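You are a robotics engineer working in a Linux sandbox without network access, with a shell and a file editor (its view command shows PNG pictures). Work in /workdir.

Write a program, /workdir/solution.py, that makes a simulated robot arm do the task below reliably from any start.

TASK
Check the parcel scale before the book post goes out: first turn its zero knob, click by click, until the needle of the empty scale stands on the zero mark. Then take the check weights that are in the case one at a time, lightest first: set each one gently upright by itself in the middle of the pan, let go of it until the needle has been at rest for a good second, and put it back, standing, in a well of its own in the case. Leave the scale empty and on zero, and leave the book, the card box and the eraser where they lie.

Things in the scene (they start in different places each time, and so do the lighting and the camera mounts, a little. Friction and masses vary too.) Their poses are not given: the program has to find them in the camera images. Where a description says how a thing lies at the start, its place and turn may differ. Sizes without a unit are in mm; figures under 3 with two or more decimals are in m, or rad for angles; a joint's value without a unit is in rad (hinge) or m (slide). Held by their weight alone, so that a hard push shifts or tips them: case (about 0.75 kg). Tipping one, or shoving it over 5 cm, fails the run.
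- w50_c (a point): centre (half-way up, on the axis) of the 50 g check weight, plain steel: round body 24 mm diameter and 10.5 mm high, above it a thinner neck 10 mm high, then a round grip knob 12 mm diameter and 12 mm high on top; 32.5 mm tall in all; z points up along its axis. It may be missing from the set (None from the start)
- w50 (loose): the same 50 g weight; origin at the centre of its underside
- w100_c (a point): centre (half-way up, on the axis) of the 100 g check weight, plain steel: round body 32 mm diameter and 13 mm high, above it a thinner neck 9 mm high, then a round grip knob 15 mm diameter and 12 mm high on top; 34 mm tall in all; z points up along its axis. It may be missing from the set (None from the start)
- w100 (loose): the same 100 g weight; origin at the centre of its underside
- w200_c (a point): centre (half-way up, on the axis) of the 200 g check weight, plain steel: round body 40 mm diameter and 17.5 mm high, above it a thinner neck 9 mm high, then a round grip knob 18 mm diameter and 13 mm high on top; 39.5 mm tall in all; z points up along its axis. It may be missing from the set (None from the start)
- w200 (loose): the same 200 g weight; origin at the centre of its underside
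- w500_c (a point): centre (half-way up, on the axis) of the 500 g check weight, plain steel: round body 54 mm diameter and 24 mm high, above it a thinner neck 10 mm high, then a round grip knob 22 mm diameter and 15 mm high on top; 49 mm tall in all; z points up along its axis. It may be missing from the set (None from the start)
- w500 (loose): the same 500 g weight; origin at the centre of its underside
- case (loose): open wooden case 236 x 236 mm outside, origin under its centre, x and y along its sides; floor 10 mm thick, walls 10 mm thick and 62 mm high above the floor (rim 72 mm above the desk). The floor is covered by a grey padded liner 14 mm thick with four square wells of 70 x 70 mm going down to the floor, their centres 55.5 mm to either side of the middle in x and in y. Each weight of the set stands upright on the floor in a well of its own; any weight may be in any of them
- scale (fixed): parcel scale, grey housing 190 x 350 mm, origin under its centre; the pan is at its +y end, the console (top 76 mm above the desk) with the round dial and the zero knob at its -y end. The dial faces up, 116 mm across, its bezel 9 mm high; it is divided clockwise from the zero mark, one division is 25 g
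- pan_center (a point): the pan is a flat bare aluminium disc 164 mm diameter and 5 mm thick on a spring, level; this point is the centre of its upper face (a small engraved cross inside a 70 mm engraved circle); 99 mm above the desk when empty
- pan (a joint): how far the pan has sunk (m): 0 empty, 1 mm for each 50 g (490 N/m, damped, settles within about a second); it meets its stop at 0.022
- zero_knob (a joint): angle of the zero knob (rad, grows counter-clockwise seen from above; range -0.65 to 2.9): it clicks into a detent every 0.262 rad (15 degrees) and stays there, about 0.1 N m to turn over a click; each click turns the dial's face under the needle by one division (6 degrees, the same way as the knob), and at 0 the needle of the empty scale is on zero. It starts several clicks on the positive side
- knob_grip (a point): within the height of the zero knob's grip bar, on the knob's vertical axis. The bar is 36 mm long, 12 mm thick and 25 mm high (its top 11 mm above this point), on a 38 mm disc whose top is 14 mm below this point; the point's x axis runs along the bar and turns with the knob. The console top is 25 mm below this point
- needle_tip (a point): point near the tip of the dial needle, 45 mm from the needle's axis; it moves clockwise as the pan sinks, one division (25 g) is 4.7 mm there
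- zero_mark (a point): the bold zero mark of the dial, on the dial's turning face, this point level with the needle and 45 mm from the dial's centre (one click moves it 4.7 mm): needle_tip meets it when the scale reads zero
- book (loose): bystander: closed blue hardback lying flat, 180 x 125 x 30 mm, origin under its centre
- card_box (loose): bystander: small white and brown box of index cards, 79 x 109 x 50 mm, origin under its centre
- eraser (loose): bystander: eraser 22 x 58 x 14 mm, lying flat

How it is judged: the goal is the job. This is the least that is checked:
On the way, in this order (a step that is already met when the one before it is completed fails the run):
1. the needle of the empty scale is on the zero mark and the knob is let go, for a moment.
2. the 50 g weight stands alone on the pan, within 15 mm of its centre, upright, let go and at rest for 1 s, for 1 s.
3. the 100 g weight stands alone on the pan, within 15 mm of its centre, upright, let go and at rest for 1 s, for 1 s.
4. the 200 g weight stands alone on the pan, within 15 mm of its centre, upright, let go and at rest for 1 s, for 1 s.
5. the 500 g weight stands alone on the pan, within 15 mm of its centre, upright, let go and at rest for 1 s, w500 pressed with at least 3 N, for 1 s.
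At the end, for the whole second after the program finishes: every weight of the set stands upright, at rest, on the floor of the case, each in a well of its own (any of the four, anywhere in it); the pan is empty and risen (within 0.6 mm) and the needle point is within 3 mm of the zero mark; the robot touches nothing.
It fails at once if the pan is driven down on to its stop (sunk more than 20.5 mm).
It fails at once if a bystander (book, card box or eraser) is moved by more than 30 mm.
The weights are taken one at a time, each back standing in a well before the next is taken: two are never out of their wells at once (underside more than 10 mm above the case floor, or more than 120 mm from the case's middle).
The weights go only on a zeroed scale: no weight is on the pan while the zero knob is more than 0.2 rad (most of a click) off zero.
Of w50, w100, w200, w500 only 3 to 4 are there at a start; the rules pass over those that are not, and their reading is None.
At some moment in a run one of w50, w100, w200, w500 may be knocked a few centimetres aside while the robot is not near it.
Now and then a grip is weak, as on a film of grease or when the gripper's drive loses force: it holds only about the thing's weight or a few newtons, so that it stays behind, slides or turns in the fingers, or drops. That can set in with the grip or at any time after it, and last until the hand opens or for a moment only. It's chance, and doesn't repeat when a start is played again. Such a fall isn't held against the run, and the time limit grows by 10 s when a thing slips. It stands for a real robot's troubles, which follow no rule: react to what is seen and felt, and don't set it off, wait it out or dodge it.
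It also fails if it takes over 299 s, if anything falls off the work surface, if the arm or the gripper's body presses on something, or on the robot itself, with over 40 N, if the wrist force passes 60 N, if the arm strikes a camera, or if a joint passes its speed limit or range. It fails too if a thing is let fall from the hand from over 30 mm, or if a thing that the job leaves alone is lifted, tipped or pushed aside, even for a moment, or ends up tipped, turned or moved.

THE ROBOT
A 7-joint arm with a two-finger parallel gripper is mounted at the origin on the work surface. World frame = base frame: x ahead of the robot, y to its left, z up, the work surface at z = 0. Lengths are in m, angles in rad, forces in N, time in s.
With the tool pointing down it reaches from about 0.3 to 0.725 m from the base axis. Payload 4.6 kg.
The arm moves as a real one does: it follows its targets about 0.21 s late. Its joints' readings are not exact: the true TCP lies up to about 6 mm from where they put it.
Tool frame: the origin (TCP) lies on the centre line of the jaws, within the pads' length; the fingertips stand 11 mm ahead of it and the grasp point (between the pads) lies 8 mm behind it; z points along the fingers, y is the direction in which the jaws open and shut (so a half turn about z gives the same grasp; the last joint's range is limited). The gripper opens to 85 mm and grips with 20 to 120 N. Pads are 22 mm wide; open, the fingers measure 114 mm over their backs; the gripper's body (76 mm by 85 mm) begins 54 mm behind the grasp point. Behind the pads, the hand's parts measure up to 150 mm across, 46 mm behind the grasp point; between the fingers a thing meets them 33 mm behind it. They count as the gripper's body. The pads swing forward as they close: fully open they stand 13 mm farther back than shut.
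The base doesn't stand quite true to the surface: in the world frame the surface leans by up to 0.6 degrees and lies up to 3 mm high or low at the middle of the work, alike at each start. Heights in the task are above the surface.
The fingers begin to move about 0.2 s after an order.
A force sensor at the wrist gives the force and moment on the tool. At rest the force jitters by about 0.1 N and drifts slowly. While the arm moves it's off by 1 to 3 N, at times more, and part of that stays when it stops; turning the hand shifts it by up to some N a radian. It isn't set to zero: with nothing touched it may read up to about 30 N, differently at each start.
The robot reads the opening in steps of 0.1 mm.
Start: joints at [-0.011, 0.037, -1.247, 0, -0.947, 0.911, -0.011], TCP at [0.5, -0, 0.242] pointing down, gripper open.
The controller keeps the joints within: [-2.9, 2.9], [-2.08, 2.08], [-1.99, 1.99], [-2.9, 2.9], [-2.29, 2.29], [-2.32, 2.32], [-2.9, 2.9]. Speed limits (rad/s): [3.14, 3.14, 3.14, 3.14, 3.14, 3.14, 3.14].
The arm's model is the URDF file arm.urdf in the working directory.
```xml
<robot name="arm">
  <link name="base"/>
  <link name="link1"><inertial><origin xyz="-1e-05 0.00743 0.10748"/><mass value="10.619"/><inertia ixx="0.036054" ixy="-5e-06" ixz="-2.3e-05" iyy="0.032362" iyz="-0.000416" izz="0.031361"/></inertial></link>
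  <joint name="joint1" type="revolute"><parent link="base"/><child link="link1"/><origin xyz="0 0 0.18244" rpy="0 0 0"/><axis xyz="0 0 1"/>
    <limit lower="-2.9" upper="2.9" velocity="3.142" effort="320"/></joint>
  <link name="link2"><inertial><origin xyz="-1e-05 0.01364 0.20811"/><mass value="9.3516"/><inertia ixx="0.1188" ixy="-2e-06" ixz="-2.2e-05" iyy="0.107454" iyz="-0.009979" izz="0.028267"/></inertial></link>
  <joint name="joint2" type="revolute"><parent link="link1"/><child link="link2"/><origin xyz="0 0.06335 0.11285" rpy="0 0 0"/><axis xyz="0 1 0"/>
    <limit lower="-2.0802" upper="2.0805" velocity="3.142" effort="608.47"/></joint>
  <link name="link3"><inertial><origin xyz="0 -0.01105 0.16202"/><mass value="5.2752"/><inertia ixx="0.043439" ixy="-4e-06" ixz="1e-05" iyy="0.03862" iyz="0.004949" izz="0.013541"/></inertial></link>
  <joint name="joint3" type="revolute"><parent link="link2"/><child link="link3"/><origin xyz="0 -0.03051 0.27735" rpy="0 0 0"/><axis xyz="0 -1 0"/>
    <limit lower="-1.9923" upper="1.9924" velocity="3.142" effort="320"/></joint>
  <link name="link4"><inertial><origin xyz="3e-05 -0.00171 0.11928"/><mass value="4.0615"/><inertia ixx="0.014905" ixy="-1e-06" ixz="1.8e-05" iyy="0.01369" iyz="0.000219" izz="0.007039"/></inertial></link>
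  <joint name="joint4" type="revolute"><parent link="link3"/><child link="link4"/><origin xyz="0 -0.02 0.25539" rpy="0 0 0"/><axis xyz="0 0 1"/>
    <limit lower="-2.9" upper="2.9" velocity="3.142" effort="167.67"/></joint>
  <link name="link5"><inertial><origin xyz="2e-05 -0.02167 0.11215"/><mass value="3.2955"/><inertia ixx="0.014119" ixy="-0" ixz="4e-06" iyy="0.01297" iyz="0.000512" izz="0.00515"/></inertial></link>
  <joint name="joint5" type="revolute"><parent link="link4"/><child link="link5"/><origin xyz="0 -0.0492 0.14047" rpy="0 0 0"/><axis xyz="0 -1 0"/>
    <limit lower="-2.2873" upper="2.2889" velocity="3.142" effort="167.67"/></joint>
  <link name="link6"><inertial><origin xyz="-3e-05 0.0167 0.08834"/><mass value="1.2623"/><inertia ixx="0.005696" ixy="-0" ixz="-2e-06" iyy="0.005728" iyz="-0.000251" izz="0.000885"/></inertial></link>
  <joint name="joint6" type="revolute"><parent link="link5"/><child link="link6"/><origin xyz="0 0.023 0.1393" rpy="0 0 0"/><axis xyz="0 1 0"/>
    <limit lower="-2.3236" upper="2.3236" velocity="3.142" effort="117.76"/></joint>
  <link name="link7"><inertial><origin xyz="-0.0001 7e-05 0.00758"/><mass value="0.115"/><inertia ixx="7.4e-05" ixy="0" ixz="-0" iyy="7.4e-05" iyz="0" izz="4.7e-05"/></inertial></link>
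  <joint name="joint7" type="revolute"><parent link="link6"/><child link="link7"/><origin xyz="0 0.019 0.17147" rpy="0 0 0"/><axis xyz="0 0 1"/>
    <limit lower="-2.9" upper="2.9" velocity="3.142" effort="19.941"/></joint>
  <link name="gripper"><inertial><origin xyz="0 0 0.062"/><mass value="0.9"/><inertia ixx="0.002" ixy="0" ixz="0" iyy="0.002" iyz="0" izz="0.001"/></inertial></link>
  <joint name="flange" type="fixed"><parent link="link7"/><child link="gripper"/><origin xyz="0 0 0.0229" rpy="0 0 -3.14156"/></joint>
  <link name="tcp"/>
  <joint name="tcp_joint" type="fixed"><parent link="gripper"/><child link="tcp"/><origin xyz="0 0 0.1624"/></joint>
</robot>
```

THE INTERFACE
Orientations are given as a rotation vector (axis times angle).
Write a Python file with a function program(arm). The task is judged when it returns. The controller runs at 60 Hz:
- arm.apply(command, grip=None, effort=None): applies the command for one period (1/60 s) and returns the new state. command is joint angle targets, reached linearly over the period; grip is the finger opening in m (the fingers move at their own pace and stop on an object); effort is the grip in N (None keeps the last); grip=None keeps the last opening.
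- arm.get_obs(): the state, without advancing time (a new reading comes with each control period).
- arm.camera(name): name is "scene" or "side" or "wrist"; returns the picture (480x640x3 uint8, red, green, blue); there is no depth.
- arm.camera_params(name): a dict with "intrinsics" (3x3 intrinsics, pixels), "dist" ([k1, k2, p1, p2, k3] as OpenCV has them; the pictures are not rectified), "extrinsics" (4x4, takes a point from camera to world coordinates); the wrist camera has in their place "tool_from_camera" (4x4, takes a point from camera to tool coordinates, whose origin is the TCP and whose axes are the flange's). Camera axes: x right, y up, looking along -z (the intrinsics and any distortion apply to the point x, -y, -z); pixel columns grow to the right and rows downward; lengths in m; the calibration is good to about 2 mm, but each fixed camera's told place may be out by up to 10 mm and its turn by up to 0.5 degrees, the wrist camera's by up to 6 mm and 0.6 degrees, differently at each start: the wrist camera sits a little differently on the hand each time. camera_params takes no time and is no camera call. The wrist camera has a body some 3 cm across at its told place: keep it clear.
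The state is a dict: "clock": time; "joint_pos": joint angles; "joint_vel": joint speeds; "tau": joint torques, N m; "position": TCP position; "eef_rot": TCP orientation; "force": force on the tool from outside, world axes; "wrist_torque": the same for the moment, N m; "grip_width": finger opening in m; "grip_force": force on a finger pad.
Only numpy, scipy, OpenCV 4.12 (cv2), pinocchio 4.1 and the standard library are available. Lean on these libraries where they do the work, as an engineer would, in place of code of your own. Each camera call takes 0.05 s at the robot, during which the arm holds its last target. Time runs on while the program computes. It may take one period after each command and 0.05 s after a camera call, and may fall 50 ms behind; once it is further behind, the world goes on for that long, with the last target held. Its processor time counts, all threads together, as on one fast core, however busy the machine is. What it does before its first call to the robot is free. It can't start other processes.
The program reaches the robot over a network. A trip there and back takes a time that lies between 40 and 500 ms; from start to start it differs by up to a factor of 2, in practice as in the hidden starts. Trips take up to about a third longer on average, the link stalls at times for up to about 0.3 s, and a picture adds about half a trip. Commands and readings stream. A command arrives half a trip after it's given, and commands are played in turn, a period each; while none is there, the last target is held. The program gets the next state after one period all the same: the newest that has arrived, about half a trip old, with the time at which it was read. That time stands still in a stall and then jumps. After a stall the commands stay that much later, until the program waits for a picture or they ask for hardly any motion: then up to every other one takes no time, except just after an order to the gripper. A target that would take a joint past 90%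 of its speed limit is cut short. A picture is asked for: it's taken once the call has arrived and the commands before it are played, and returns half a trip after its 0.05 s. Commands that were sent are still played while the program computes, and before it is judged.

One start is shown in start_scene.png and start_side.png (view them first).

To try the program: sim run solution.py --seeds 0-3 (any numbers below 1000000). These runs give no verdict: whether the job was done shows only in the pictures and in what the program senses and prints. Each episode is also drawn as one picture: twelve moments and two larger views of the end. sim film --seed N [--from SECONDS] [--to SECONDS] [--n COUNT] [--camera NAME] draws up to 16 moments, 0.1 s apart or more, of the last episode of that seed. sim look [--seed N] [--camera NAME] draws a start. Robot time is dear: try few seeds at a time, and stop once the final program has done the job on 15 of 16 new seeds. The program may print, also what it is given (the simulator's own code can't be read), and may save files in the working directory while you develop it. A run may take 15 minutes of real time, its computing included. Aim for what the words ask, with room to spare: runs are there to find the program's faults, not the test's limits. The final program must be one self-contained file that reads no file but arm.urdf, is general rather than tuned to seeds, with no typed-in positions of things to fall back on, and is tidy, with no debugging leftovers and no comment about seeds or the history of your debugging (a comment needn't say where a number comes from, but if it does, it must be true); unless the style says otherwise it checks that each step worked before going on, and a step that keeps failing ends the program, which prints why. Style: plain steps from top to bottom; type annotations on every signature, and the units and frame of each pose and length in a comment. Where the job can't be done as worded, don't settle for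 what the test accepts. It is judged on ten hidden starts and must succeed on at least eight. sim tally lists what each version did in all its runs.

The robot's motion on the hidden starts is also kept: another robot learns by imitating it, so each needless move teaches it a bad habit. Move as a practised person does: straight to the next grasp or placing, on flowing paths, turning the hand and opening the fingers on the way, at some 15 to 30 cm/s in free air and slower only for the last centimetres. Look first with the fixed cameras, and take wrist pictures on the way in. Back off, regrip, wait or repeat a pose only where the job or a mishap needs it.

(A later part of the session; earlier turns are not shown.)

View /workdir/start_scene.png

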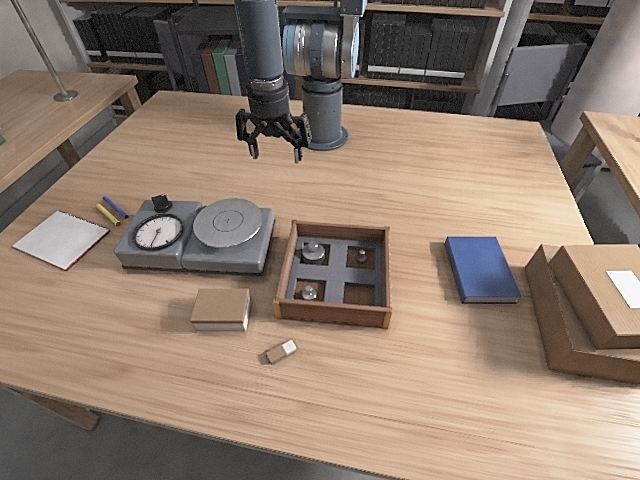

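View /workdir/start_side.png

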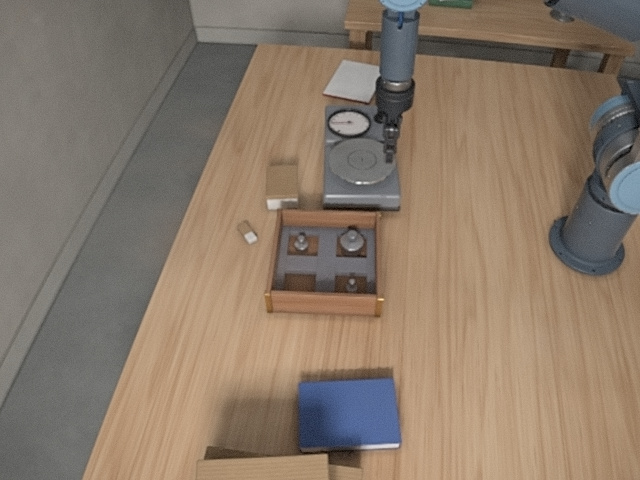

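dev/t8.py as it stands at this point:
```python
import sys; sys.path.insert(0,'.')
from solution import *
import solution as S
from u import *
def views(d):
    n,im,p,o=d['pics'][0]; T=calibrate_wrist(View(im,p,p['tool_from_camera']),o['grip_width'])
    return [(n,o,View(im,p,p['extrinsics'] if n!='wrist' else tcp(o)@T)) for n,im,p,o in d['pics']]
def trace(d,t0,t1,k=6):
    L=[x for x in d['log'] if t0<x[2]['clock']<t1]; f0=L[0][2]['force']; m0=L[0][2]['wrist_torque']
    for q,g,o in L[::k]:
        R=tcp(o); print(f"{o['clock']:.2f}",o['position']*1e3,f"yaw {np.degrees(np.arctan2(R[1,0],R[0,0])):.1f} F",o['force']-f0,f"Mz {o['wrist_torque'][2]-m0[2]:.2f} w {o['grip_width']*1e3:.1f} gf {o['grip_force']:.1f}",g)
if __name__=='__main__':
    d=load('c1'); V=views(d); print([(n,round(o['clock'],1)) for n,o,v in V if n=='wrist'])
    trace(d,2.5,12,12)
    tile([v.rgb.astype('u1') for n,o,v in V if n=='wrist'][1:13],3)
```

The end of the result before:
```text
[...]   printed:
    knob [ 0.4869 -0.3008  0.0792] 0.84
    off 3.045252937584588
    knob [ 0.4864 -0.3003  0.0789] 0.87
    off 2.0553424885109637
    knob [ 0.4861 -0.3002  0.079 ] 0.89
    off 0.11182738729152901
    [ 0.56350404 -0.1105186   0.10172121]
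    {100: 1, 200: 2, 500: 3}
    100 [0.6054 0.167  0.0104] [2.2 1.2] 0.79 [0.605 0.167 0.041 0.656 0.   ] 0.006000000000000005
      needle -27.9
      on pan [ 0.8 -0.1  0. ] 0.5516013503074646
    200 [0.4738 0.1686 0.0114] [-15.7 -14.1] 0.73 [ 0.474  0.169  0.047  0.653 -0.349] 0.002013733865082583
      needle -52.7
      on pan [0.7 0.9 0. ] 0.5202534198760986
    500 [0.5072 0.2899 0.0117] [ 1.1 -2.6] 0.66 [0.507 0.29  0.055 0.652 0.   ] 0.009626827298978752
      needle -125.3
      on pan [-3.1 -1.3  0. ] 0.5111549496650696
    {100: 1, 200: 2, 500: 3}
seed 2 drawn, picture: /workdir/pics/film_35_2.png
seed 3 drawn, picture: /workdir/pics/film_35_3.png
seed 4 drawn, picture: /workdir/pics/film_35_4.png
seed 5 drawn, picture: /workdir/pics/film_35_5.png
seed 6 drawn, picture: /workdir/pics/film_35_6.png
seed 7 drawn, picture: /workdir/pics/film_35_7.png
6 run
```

```bash
cd /workdir; cat > dev/t10.py <<'E'
from t8 import *
d=load('c3'); trace(d,3.3,6.5,6); print(); d=load('c5'); trace(d,3.3,6.0,8);print(); trace(d,25,34,12)
V=views(d); print([(n,round(o['clock'],1)) for n,o,v in V])
tile([v.rgb.astype('u1') for n,o,v in V if n=='wrist'][-5:]+[V[-1][2].rgb.astype('u1')],3)
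E
python3 dev/t10.py
```

View /workdir/dev/a.png

```text
3.32 [ 494.98 -306.56  121.81] yaw 62.6 F [0. 0. 0.] Mz 0.00 w 45.0 gf 0.0 0.045
3.42 [ 494.73 -306.65  115.16] yaw 62.6 F [-0.43  0.55 -0.17] Mz 0.01 w 45.0 gf 0.0 0.0
3.52 [ 494.64 -306.68  111.34] yaw 62.6 F [-0.21  0.58 -0.13] Mz -0.00 w 45.0 gf 0.0 0.0
3.62 [ 494.64 -306.72  109.65] yaw 62.6 F [-0.32  0.66 -0.33] Mz 0.01 w 45.0 gf 0.0 0.0
3.72 [ 494.66 -306.75  108.98] yaw 62.6 F [-0.57  0.48 -0.24] Mz -0.00 w 37.9 gf 0.0 0.0
3.82 [ 494.64 -306.76  108.67] yaw 62.6 F [-0.27  0.63  0.02] Mz 0.00 w 23.0 gf 0.0 0.0
3.92 [ 493.48 -306.42  108.6 ] yaw 62.6 F [-7.35  6.01 23.9 ] Mz -0.05 w 11.2 gf 35.4 0.0
4.02 [ 493.55 -306.46  108.62] yaw 62.6 F [-8.79  7.41 21.4 ] Mz -0.03 w 11.2 gf 34.8 0.0
4.12 [ 493.54 -306.46  108.62] yaw 62.6 F [-9.62  7.65 21.15] Mz -0.04 w 11.2 gf 34.8 0.0
4.22 [ 493.53 -306.46  108.61] yaw 62.6 F [-10.05   7.49  22.53] Mz -0.03 w 11.2 gf 35.1 0.0
4.32 [ 493.54 -306.46  108.62] yaw 62.3 F [-9.29  7.43 21.3 ] Mz 0.01 w 11.2 gf 34.8 0.0
4.42 [ 493.53 -306.45  108.61] yaw 61.1 F [-11.09   8.25  21.95] Mz 0.19 w 11.2 gf 34.8 0.0
4.52 [ 493.47 -306.42  108.59] yaw 58.6 F [-14.67   9.17  21.74] Mz 0.58 w 11.2 gf 35.8 0.0
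4.62 [ 493.37 -306.36  108.59] yaw 55.0 F [-16.45  11.01  26.06] Mz 0.09 w 11.2 gf 35.4 0.0
4.72 [ 493.25 -306.28  108.58] yaw 50.9 F [-16.29  12.62  26.36] Mz 0.03 w 11.2 gf 35.4 0.0
4.82 [ 493.11 -306.18  108.56] yaw 46.6 F [-16.98  14.26  27.57] Mz 0.18 w 11.2 gf 35.6 0.0
4.92 [ 492.99 -306.08  108.56] yaw 42.3 F [-16.73  15.6   28.02] Mz 0.18 w 11.2 gf 35.7 0.0
5.02 [ 492.9  -305.99  108.56] yaw 39.2 F [-17.16  16.42  29.6 ] Mz 0.06 w 11.2 gf 35.9 0.045
5.12 [ 492.87 -305.96  108.56] yaw 37.8 F [-15.8   17.23  27.61] Mz 0.05 w 11.2 gf 35.5 0.045
5.22 [ 493.33 -306.3   108.41] yaw 37.1 F [-0.95  0.82 -0.45] Mz 0.03 w 16.0 gf 0.0 0.045
5.32 [ 494.66 -307.15  108.46] yaw 36.9 F [-0.13  0.44  0.29] Mz 0.03 w 30.8 gf 0.0 0.045
5.41 [ 494.65 -307.15  108.44] yaw 36.8 F [-0.06  0.62 -0.09] Mz 0.02 w 44.0 gf 0.0 0.045
5.51 [ 494.65 -307.14  108.42] yaw 36.7 F [-0.08  0.49 -0.1 ] Mz 0.02 w 45.0 gf 0.0 0.045
5.62 [ 494.65 -307.15  108.42] yaw 36.7 F [ 0.02  0.61 -0.17] Mz 0.02 w 45.0 gf 0.0 0.045
5.71 [ 494.58 -307.1   108.63] yaw 36.7 F [ 0.1   0.84 -0.12] Mz 0.02 w 45.0 gf 0.0 0.045
5.82 [ 494.1  -306.8   112.76] yaw 36.7 F [ 0.22  0.52 -0.78] Mz 0.03 w 45.0 gf 0.0 0.045
5.92 [ 494.25 -306.78  122.13] yaw 36.6 F [-1.14  0.71 -0.62] Mz 0.03 w 45.0 gf 0.0 0.045
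6.01 [ 495.21 -304.96  133.29] yaw 35.9 F [-1.09 -0.07 -0.62] Mz 0.03 w 45.0 gf 0.0 0.045
6.12 [ 498.58 -296.38  146.96] yaw 33.3 F [-0.07 -0.82  0.16] Mz 0.02 w 45.0 gf 0.0 0.045
6.22 [ 504.33 -281.23  159.32] yaw 28.9 F [-1.41  0.17 -0.01] Mz 0.04 w 45.0 gf 0.0 0.045
6.32 [ 511.65 -261.74  171.46] yaw 23.3 F [-0.81  0.66 -0.55] Mz 0.04 w 45.0 gf 0.0 0.045
6.42 [ 519.55 -240.41  183.44] yaw 17.1 F [ 0.51  0.94 -0.58] Mz 0.04 w 45.0 gf 0.0 0.045

3.32 [ 516.2  -266.16  121.65] yaw 60.4 F [0. 0. 0.] Mz 0.00 w 45.0 gf 0.0 0.045
3.45 [ 516.11 -265.9   112.95] yaw 60.4 F [-0.1   0.08 -0.89] Mz -0.00 w 45.0 gf 0.0 0.0
3.58 [ 516.12 -265.82  109.13] yaw 60.4 F [ 0.26  0.28 -0.67] Mz 0.01 w 45.0 gf 0.0 0.0
3.68 [ 516.16 -265.82  108.13] yaw 60.4 F [ 0.41  0.42 -0.63] Mz 0.00 w 44.4 gf 0.0 0.0
3.85 [ 516.15 -265.79  107.55] yaw 60.4 F [ 0.12 -0.04 -0.68] Mz 0.02 w 20.5 gf 0.0 0.0
3.99 [ 514.78 -265.08  107.56] yaw 60.4 F [-13.1    7.09  20.9 ] Mz -0.05 w 11.3 gf 33.8 0.0
4.12 [ 514.77 -265.09  107.56] yaw 60.4 F [-13.17   7.27  20.26] Mz -0.05 w 11.3 gf 33.7 0.0
4.26 [ 514.77 -265.08  107.56] yaw 60.4 F [-13.04   7.32  20.26] Mz -0.04 w 11.3 gf 33.6 0.0
4.38 [ 514.76 -265.08  107.56] yaw 59.7 F [-14.72   7.02  23.85] Mz 0.00 w 11.3 gf 34.1 0.0
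4.52 [ 514.73 -265.06  107.55] yaw 56.9 F [-16.71   9.17  21.88] Mz 0.39 w 11.3 gf 33.8 0.0
4.65 [ 514.62 -264.98  107.53] yaw 52.1 F [-17.97  11.37  24.16] Mz 0.04 w 11.3 gf 34.0 0.0
4.79 [ 514.46 -264.87  107.52] yaw 46.2 F [-20.46  11.42  27.87] Mz -0.04 w 11.3 gf 34.7 0.0
4.92 [ 514.35 -264.73  107.5 ] yaw 41.3 F [-20.65  12.43  27.22] Mz 0.45 w 11.3 gf 35.0 0.045
5.05 [ 514.31 -264.68  107.51] yaw 38.7 F [-21.14  13.55  29.53] Mz -0.04 w 11.3 gf 34.8 0.045
5.18 [ 515.97 -265.55  107.33] yaw 37.8 F [ 1.04  0.22 -0.19] Mz -0.09 w 20.9 gf 0.0 0.045
5.32 [ 516.43 -265.8   107.37] yaw 37.6 F [ 0.42  0.62 -0.37] Mz -0.09 w 40.9 gf 0.0 0.045
5.45 [ 516.43 -265.8   107.35] yaw 37.5 F [ 0.66  0.53 -0.7 ] Mz -0.09 w 45.0 gf 0.0 0.045
5.58 [ 516.43 -265.8   107.34] yaw 37.5 F [ 0.68  0.62 -0.7 ] Mz -0.09 w 45.0 gf 0.0 0.045
5.72 [ 515.85 -265.49  110.12] yaw 37.5 F [ 0.47  0.9  -0.96] Mz -0.09 w 45.0 gf 0.0 0.045
5.85 [ 515.99 -265.51  122.02] yaw 37.4 F [ 0.97 -0.07  0.11] Mz -0.09 w 45.0 gf 0.0 0.045
5.98 [ 518.16 -261.32  138.79] yaw 35.6 F [-0.24 -0.42 -0.02] Mz -0.10 w 45.0 gf 0.0 0.045

25.02 [577.5  330.17 118.04] yaw 34.6 F [0. 0. 0.] Mz 0.00 w 10.2 gf 29.3 0.0
25.22 [578.07 295.98 146.45] yaw 34.6 F [ 0.31 -0.96  0.25] Mz 0.01 w 10.2 gf 29.3 0.0
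25.42 [578.99 246.3  153.32] yaw 34.6 F [-0.19  0.39 -0.11] Mz -0.01 w 10.2 gf 29.3 0.0
25.61 [579.7  195.41 154.33] yaw 34.6 F [-0.32 -0.03 -0.73] Mz -0.02 w 10.2 gf 29.3 0.0
25.81 [579.63 141.65 154.26] yaw 34.6 F [-0.15 -1.07 -0.72] Mz 0.00 w 10.2 gf 29.3 0.0
26.01 [580.33  88.1  154.23] yaw 34.6 F [ 0.38 -0.96 -0.83] Mz -0.00 w 10.2 gf 29.3 0.0
26.21 [580.96  34.53 154.18] yaw 34.6 F [-0.61 -0.36 -0.35] Mz -0.01 w 10.2 gf 29.3 0.0
26.42 [581.47 -20.65 153.29] yaw 34.6 F [ 0.75 -1.26 -1.42] Mz -0.01 w 10.2 gf 29.3 0.0
26.62 [581.65 -58.71 147.82] yaw 34.5 F [-0.17 -1.33 -1.35] Mz -0.00 w 10.2 gf 29.3 0.0
26.81 [581.99 -68.91 141.58] yaw 34.6 F [-0.51 -0.83 -0.75] Mz -0.01 w 10.2 gf 29.3 0.0
27.01 [581.94 -70.63 135.33] yaw 34.6 F [ 0.2  -0.43 -0.97] Mz 0.00 w 10.2 gf 29.3 0.0
27.22 [581.9  -71.07 131.32] yaw 34.6 F [-0.07 -0.51 -0.6 ] Mz 0.01 w 10.2 gf 29.3 0.0
27.54 [581.94 -71.28 130.35] yaw 34.6 F [-0.15 -0.62 -0.53] Mz 0.01 w 10.2 gf 29.3 0.036000000000000004
27.74 [581.95 -71.3  130.3 ] yaw 34.6 F [-0.17 -0.8  -0.14] Mz 0.00 w 22.3 gf 0.0 0.036000000000000004
27.94 [581.96 -71.31 130.3 ] yaw 34.6 F [-0.18 -0.71 -0.33] Mz 0.01 w 36.0 gf 0.0 0.036000000000000004
28.27 [581.92 -71.3  130.26] yaw 34.6 F [-0.1  -0.68 -0.24] Mz 0.01 w 36.0 gf 0.0 0.036000000000000004
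28.47 [581.92 -71.31 130.25] yaw 34.6 F [-0.26 -0.77 -0.35] Mz 0.01 w 36.0 gf 0.0 0.036000000000000004
28.80 [581.9  -71.3  130.21] yaw 34.6 F [-0.16 -0.77 -0.23] Mz 0.01 w 36.0 gf 0.0 0.036000000000000004
29.12 [581.91 -71.31 130.21] yaw 34.6 F [-0.18 -0.56 -0.14] Mz 0.01 w 36.0 gf 0.0 0.036000000000000004
29.32 [581.9  -71.29 130.21] yaw 34.6 F [-0.16 -0.69 -0.07] Mz 0.00 w 36.0 gf 0.0 0.036000000000000004
29.66 [581.91 -71.3  130.21] yaw 34.6 F [-0.3  -0.65 -0.22] Mz -0.00 w 36.0 gf 0.0 0.036000000000000004
29.98 [581.91 -71.3  130.21] yaw 34.6 F [-0.18 -0.79 -0.06] Mz -0.00 w 36.0 gf 0.0 0.036000000000000004
30.18 [581.91 -71.3  130.21] yaw 34.6 F [-0.29 -0.82 -0.08] Mz 0.01 w 36.0 gf 0.0 0.036000000000000004
30.62 [581.9  -71.3  130.21] yaw 34.6 F [-0.27 -0.66 -0.22] Mz 0.00 w 36.0 gf 0.0 0.0
30.83 [581.91 -71.3  130.22] yaw 34.6 F [-0.19 -0.72 -0.16] Mz 0.01 w 27.7 gf 0.0 0.0
31.03 [581.91 -71.3  130.21] yaw 34.6 F [-0.04 -0.74  0.04] Mz 0.00 w 10.2 gf 29.6 0.0
31.23 [581.9  -71.3  130.21] yaw 34.6 F [-0.13 -0.85 -0.14] Mz -0.00 w 11.4 gf 6.8 0.0
31.43 [582.27 -71.35 130.79] yaw 34.6 F [ 0.06 -0.38 -0.75] Mz -0.00 w 11.9 gf 1.0 0.0
31.63 [581.93 -61.77 140.65] yaw 34.5 F [-0.27 -1.98 -0.67] Mz -0.00 w 11.9 gf 0.5 0.0
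31.83 [582.68 -23.83 150.62] yaw 34.6 F [ 0.63 -0.67 -0.05] Mz -0.00 w 0.0 gf 0.0 0.0
32.04 [582.27   6.71 152.83] yaw 34.7 F [-0.1  -0.31  0.11] Mz 0.01 w 0.0 gf 0.0 0.0
32.23 [582.02  11.36 153.11] yaw 34.6 F [ 0.28 -0.25 -0.25] Mz -0.01 w 0.0 gf 0.0 0.0
32.43 [581.97  12.14 153.2 ] yaw 34.6 F [ 0.01 -0.8  -0.27] Mz 0.01 w 0.0 gf 0.0 0.0
32.63 [581.96  12.4  153.23] yaw 34.6 F [-0.1  -0.85 -0.1 ] Mz 0.01 w 0.0 gf 0.0 0.0
32.83 [581.96  12.51 153.24] yaw 34.6 F [-0.03 -0.94 -0.25] Mz 0.00 w 0.0 gf 0.0 0.0
33.04 [581.96  12.54 153.25] yaw 34.6 F [ 0.14 -0.93 -0.49] Mz 0.01 w 0.0 gf 0.0 0.0
[('wrist', 0.1), ('scene', 0.5), ('side', 0.6), ('wrist', 2.5), ('wrist', 6.9), ('wrist', 8.2), ('wrist', 12.8), ('wrist', 14.1), ('wrist', 18.5), ('wrist', 20.9), ('wrist', 22.5), ('wrist', 24.2), ('wrist', 27.4), ('scene', 28.2), ('scene', 28.7), ('scene', 29.1), ('scene', 29.5), ('scene', 30.0), ('scene', 30.4), ('wrist', 30.5), ('wrist', 33.4), ('scene', 33.5), ('side', 33.6)]
```

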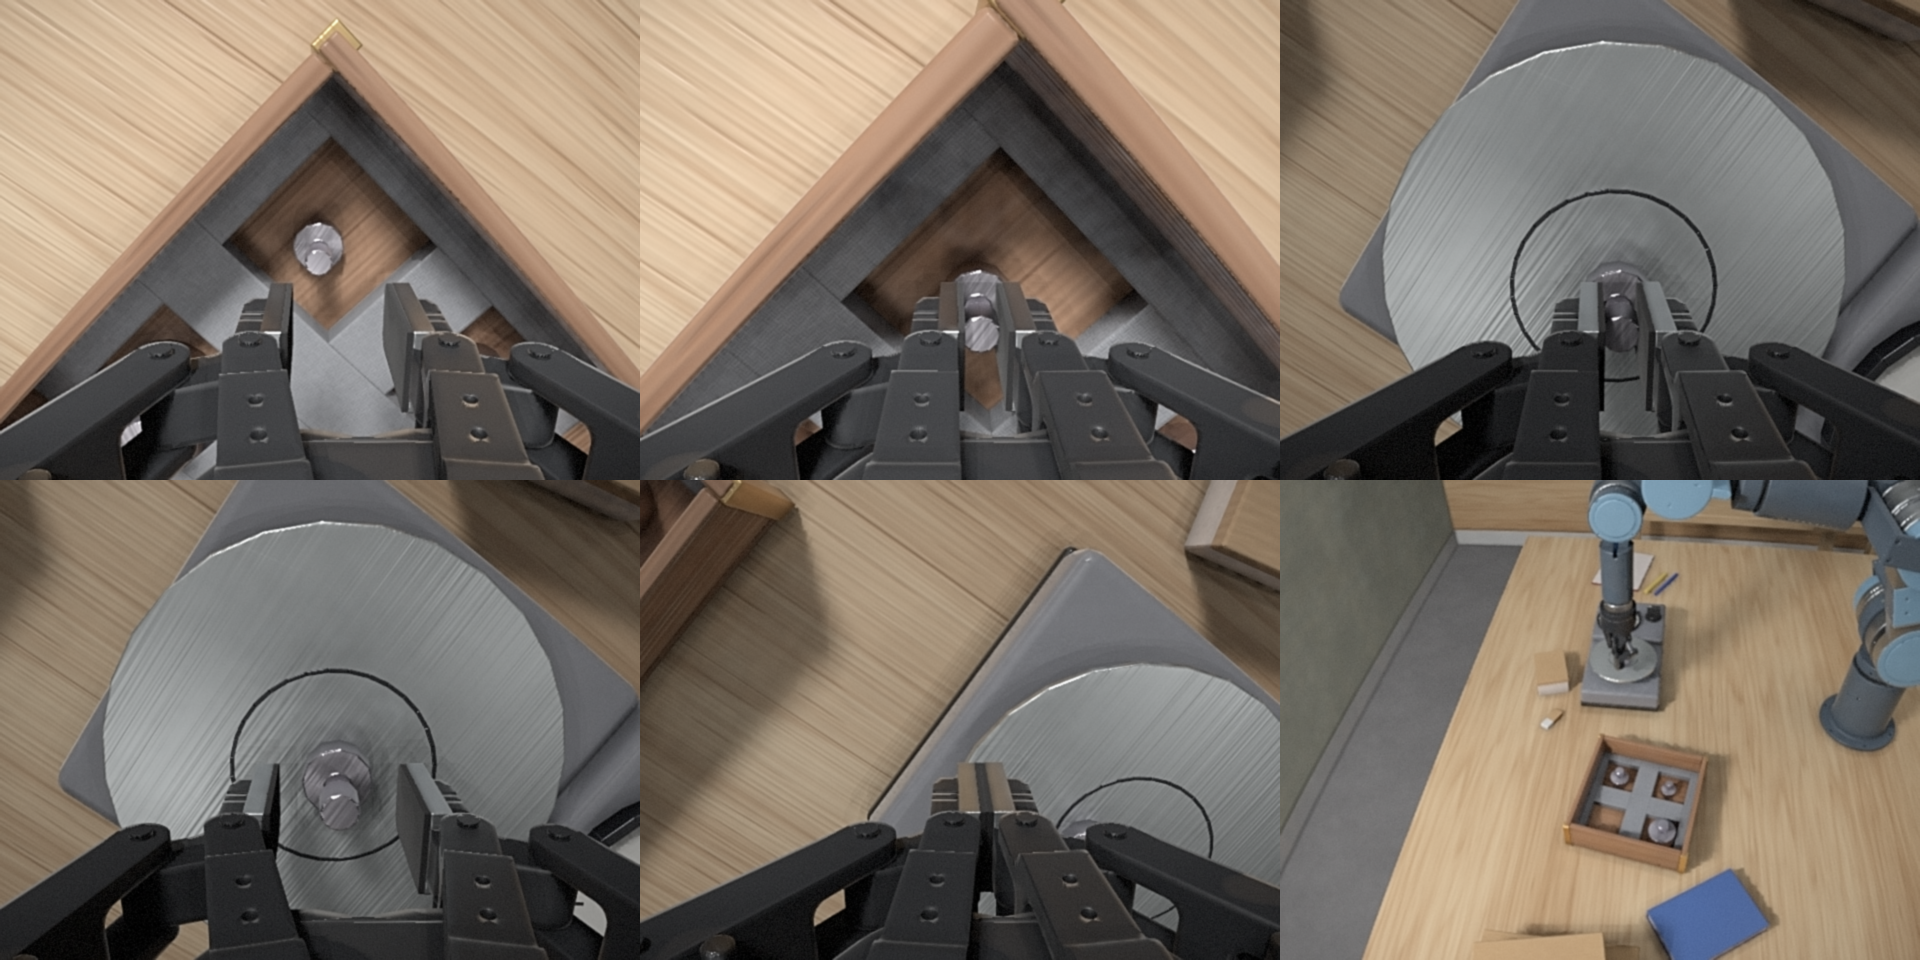

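```bash
cd /workdir; cat > dev/t11.py <<'E'
from t8 import *
import io,contextlib
def zh(view,dial):
    angles, radii = np.radians(np.arange(0, 360, 0.5)), np.linspace(0.037, 0.046, 10)[:, None]
    ring = view.flat(view.rgb[..., 0].copy(), dial[:2] + heading(angles)[:, None] * radii, dial[2]+FACE_Z).mean(1)
    darkness = 1 - ring / ndimage.median_filter(ring, 61, mode="wrap")
    bold=angles[ndimage.gaussian_filter1d(darkness, 4, mode="wrap").argmax()]
    c=bold+np.radians(np.arange(-5,5.1,.25)); ticks=c[:,None]-4*DIVISION*np.arange(1,11)
    return c[np.interp(ticks,angles,ndimage.gaussian_filter1d(np.minimum(darkness,0.3), 2, mode="wrap"),period=2*np.pi).sum(1).argmax()]
for s in range(1,8):
    d=load(f'c{s}'); V=views(d); L=d['log']
    gf=np.array([(o['clock'],o['grip_force'],o['grip_width']) for q,g,o in L if g==0]); m=(gf[:,1]<20)&(gf[:,2]<0.0225)&(np.abs(np.gradient(gf[:,2]))<1e-4); print(s,'dips',np.unique(gf[m,0].round(0)))
    sc=V[1][2]; dial=find_dial(sc,REACH_CENTRE,REACH_HALF,0); k=find_knob_roughly(sc,dial)
    n_,im,p,o=d['pics'][0]; T=calibrate_wrist(View(im,p,p['tool_from_camera']),o['grip_width'])
    for n,im,p,o in d['pics'][3:]:
        if n!='wrist' or o['position'][1]>-0.12: continue
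        if o['position'][2]<0.18 and o['position'][1]<-0.22:
            prev=[x[2] for x in L if x[2]['clock']<o['clock']-0.05][-1]
            with contextlib.redirect_stdout(io.StringIO()): R=[find_knob(View(im,p,tcp(x)@T),k)*1e3 for x in (prev,o)]
            print('  knob',R,round(o['clock']-prev['clock'],2))
        elif o['position'][2]>0.2:
            v=View(im,p,tcp(o)@T); d2=find_dial(v,dial[:2],0.03,0.003); n=needle_heading(v,d2); print('  dial',np.array([wrap(zero_heading(v,d2)-n),wrap(zh(v,d2)-n),n-needle_heading(sc,dial)])/DIVISION)
for s in range(16):
    d=load(f's{s}'); im,p=d['scene']; v=View(im,p,p['extrinsics']); dial=find_dial(v,REACH_CENTRE,REACH_HALF,0); n=needle_heading(v,dial); print(np.array([wrap(zero_heading(v,dial)-n),wrap(zh(v,dial)-n)])/DIVISION,end='')
E
python3 dev/t11.py
```

```text
1 dips []
  knob [array([ 554.18, -310.47,   80.44]), array([ 554.74, -312.48,   80.23])] 0.17
  dial [ 0.51  0.51 -0.08]
  knob [array([ 553.86, -311.89,   80.39]), array([ 554.02, -313.44,   79.83])] 0.15
  dial [ 0.84  1.09 -0.16]
  knob [array([ 553.83, -311.78,   80.28]), array([ 554.05, -313.56,   79.85])] 0.14
  dial [ 1.09  1.01 -0.16]
  knob [array([ 553.85, -311.83,   80.39]), array([ 554.08, -313.53,   80.03])] 0.14
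  dial [ 0.25 -0.   -0.15]
2 dips []
  knob [array([ 481.87, -285.91,   80.36]), array([ 482.4 , -287.75,   80.02])] 0.13
  dial [ 2.08  2.   -0.27]
  knob [array([ 481.93, -286.26,   80.55]), array([ 481.68, -287.67,   79.89])] 0.13
  dial [ 0.37 -0.05 -0.23]
3 dips []
  knob [array([ 494.01, -304.93,   78.37]), array([ 494.56, -306.76,   78.35])] 0.13
  dial [ 2.02  2.02 -0.21]
  knob [array([ 494.17, -304.26,   79.24]), array([ 494.  , -305.89,   78.5 ])] 0.14
  dial [ 0.27  0.02 -0.2 ]
4 dips []
  knob [array([ 518.17, -275.59,   78.12]), array([ 518.8 , -277.52,   77.94])] 0.17
  dial [ 3.02  2.94 -0.26]
  knob [array([ 518.09, -275.5 ,   78.15]), array([ 517.82, -276.6 ,   77.98])] 0.15
  dial [ 0.5   0.33 -0.24]
  knob [array([ 518.2 , -274.22,   78.64]), array([ 517.42, -275.82,   77.88])] 0.17
  dial [ 0.35  0.01 -0.25]
5 dips [31. 32. 33.]
  knob [array([ 515.49, -264.01,   77.5 ]), array([ 516.08, -265.78,   77.27])] 0.14
  dial [ 3.08  3.   -0.32]
  knob [array([ 515.54, -264.22,   77.63]), array([ 515.4 , -265.31,   77.1 ])] 0.12
  dial [ 1.06  0.98 -0.3 ]
  knob [array([ 515.45, -263.29,   78.31]), array([ 514.97, -264.97,   77.47])] 0.14
  dial [ 0.22 -0.03 -0.3 ]
6 dips []
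  knob [array([ 509.05, -293.11,   79.78]), array([ 509.69, -294.82,   79.78])] 0.13
  dial [ 2.06  1.98 -0.24]
  knob [array([ 509.28, -292.79,   80.18]), array([ 509.01, -294.36,   79.45])] 0.14
  dial [ 0.2   0.04 -0.22]
7 dips []
  knob [array([ 486.53, -299.23,   79.31]), array([ 486.92, -300.83,   79.16])] 0.12
  dial [ 3.05  2.96 -0.18]
  knob [array([ 486.51, -299.32,   79.63]), array([ 486.36, -300.28,   78.89])] 0.12
  dial [ 2.06  1.97 -0.19]
  knob [array([ 486.33, -298.95,   79.64]), array([ 486.09, -300.16,   78.96])] 0.12
  dial [ 0.28  0.03 -0.16]
[6.74 6.74][7.75 7.67][3.81 3.73][3.6 3.6][5.06 4.98][3.81 3.64][4.1  4.02][3.75 3.75][6.86 6.95][7.95 7.78][4.84 4.93][6.79 6.7 ][7.74 7.66][7.94 7.86][3.76 3.76][4.66 4.74]
```

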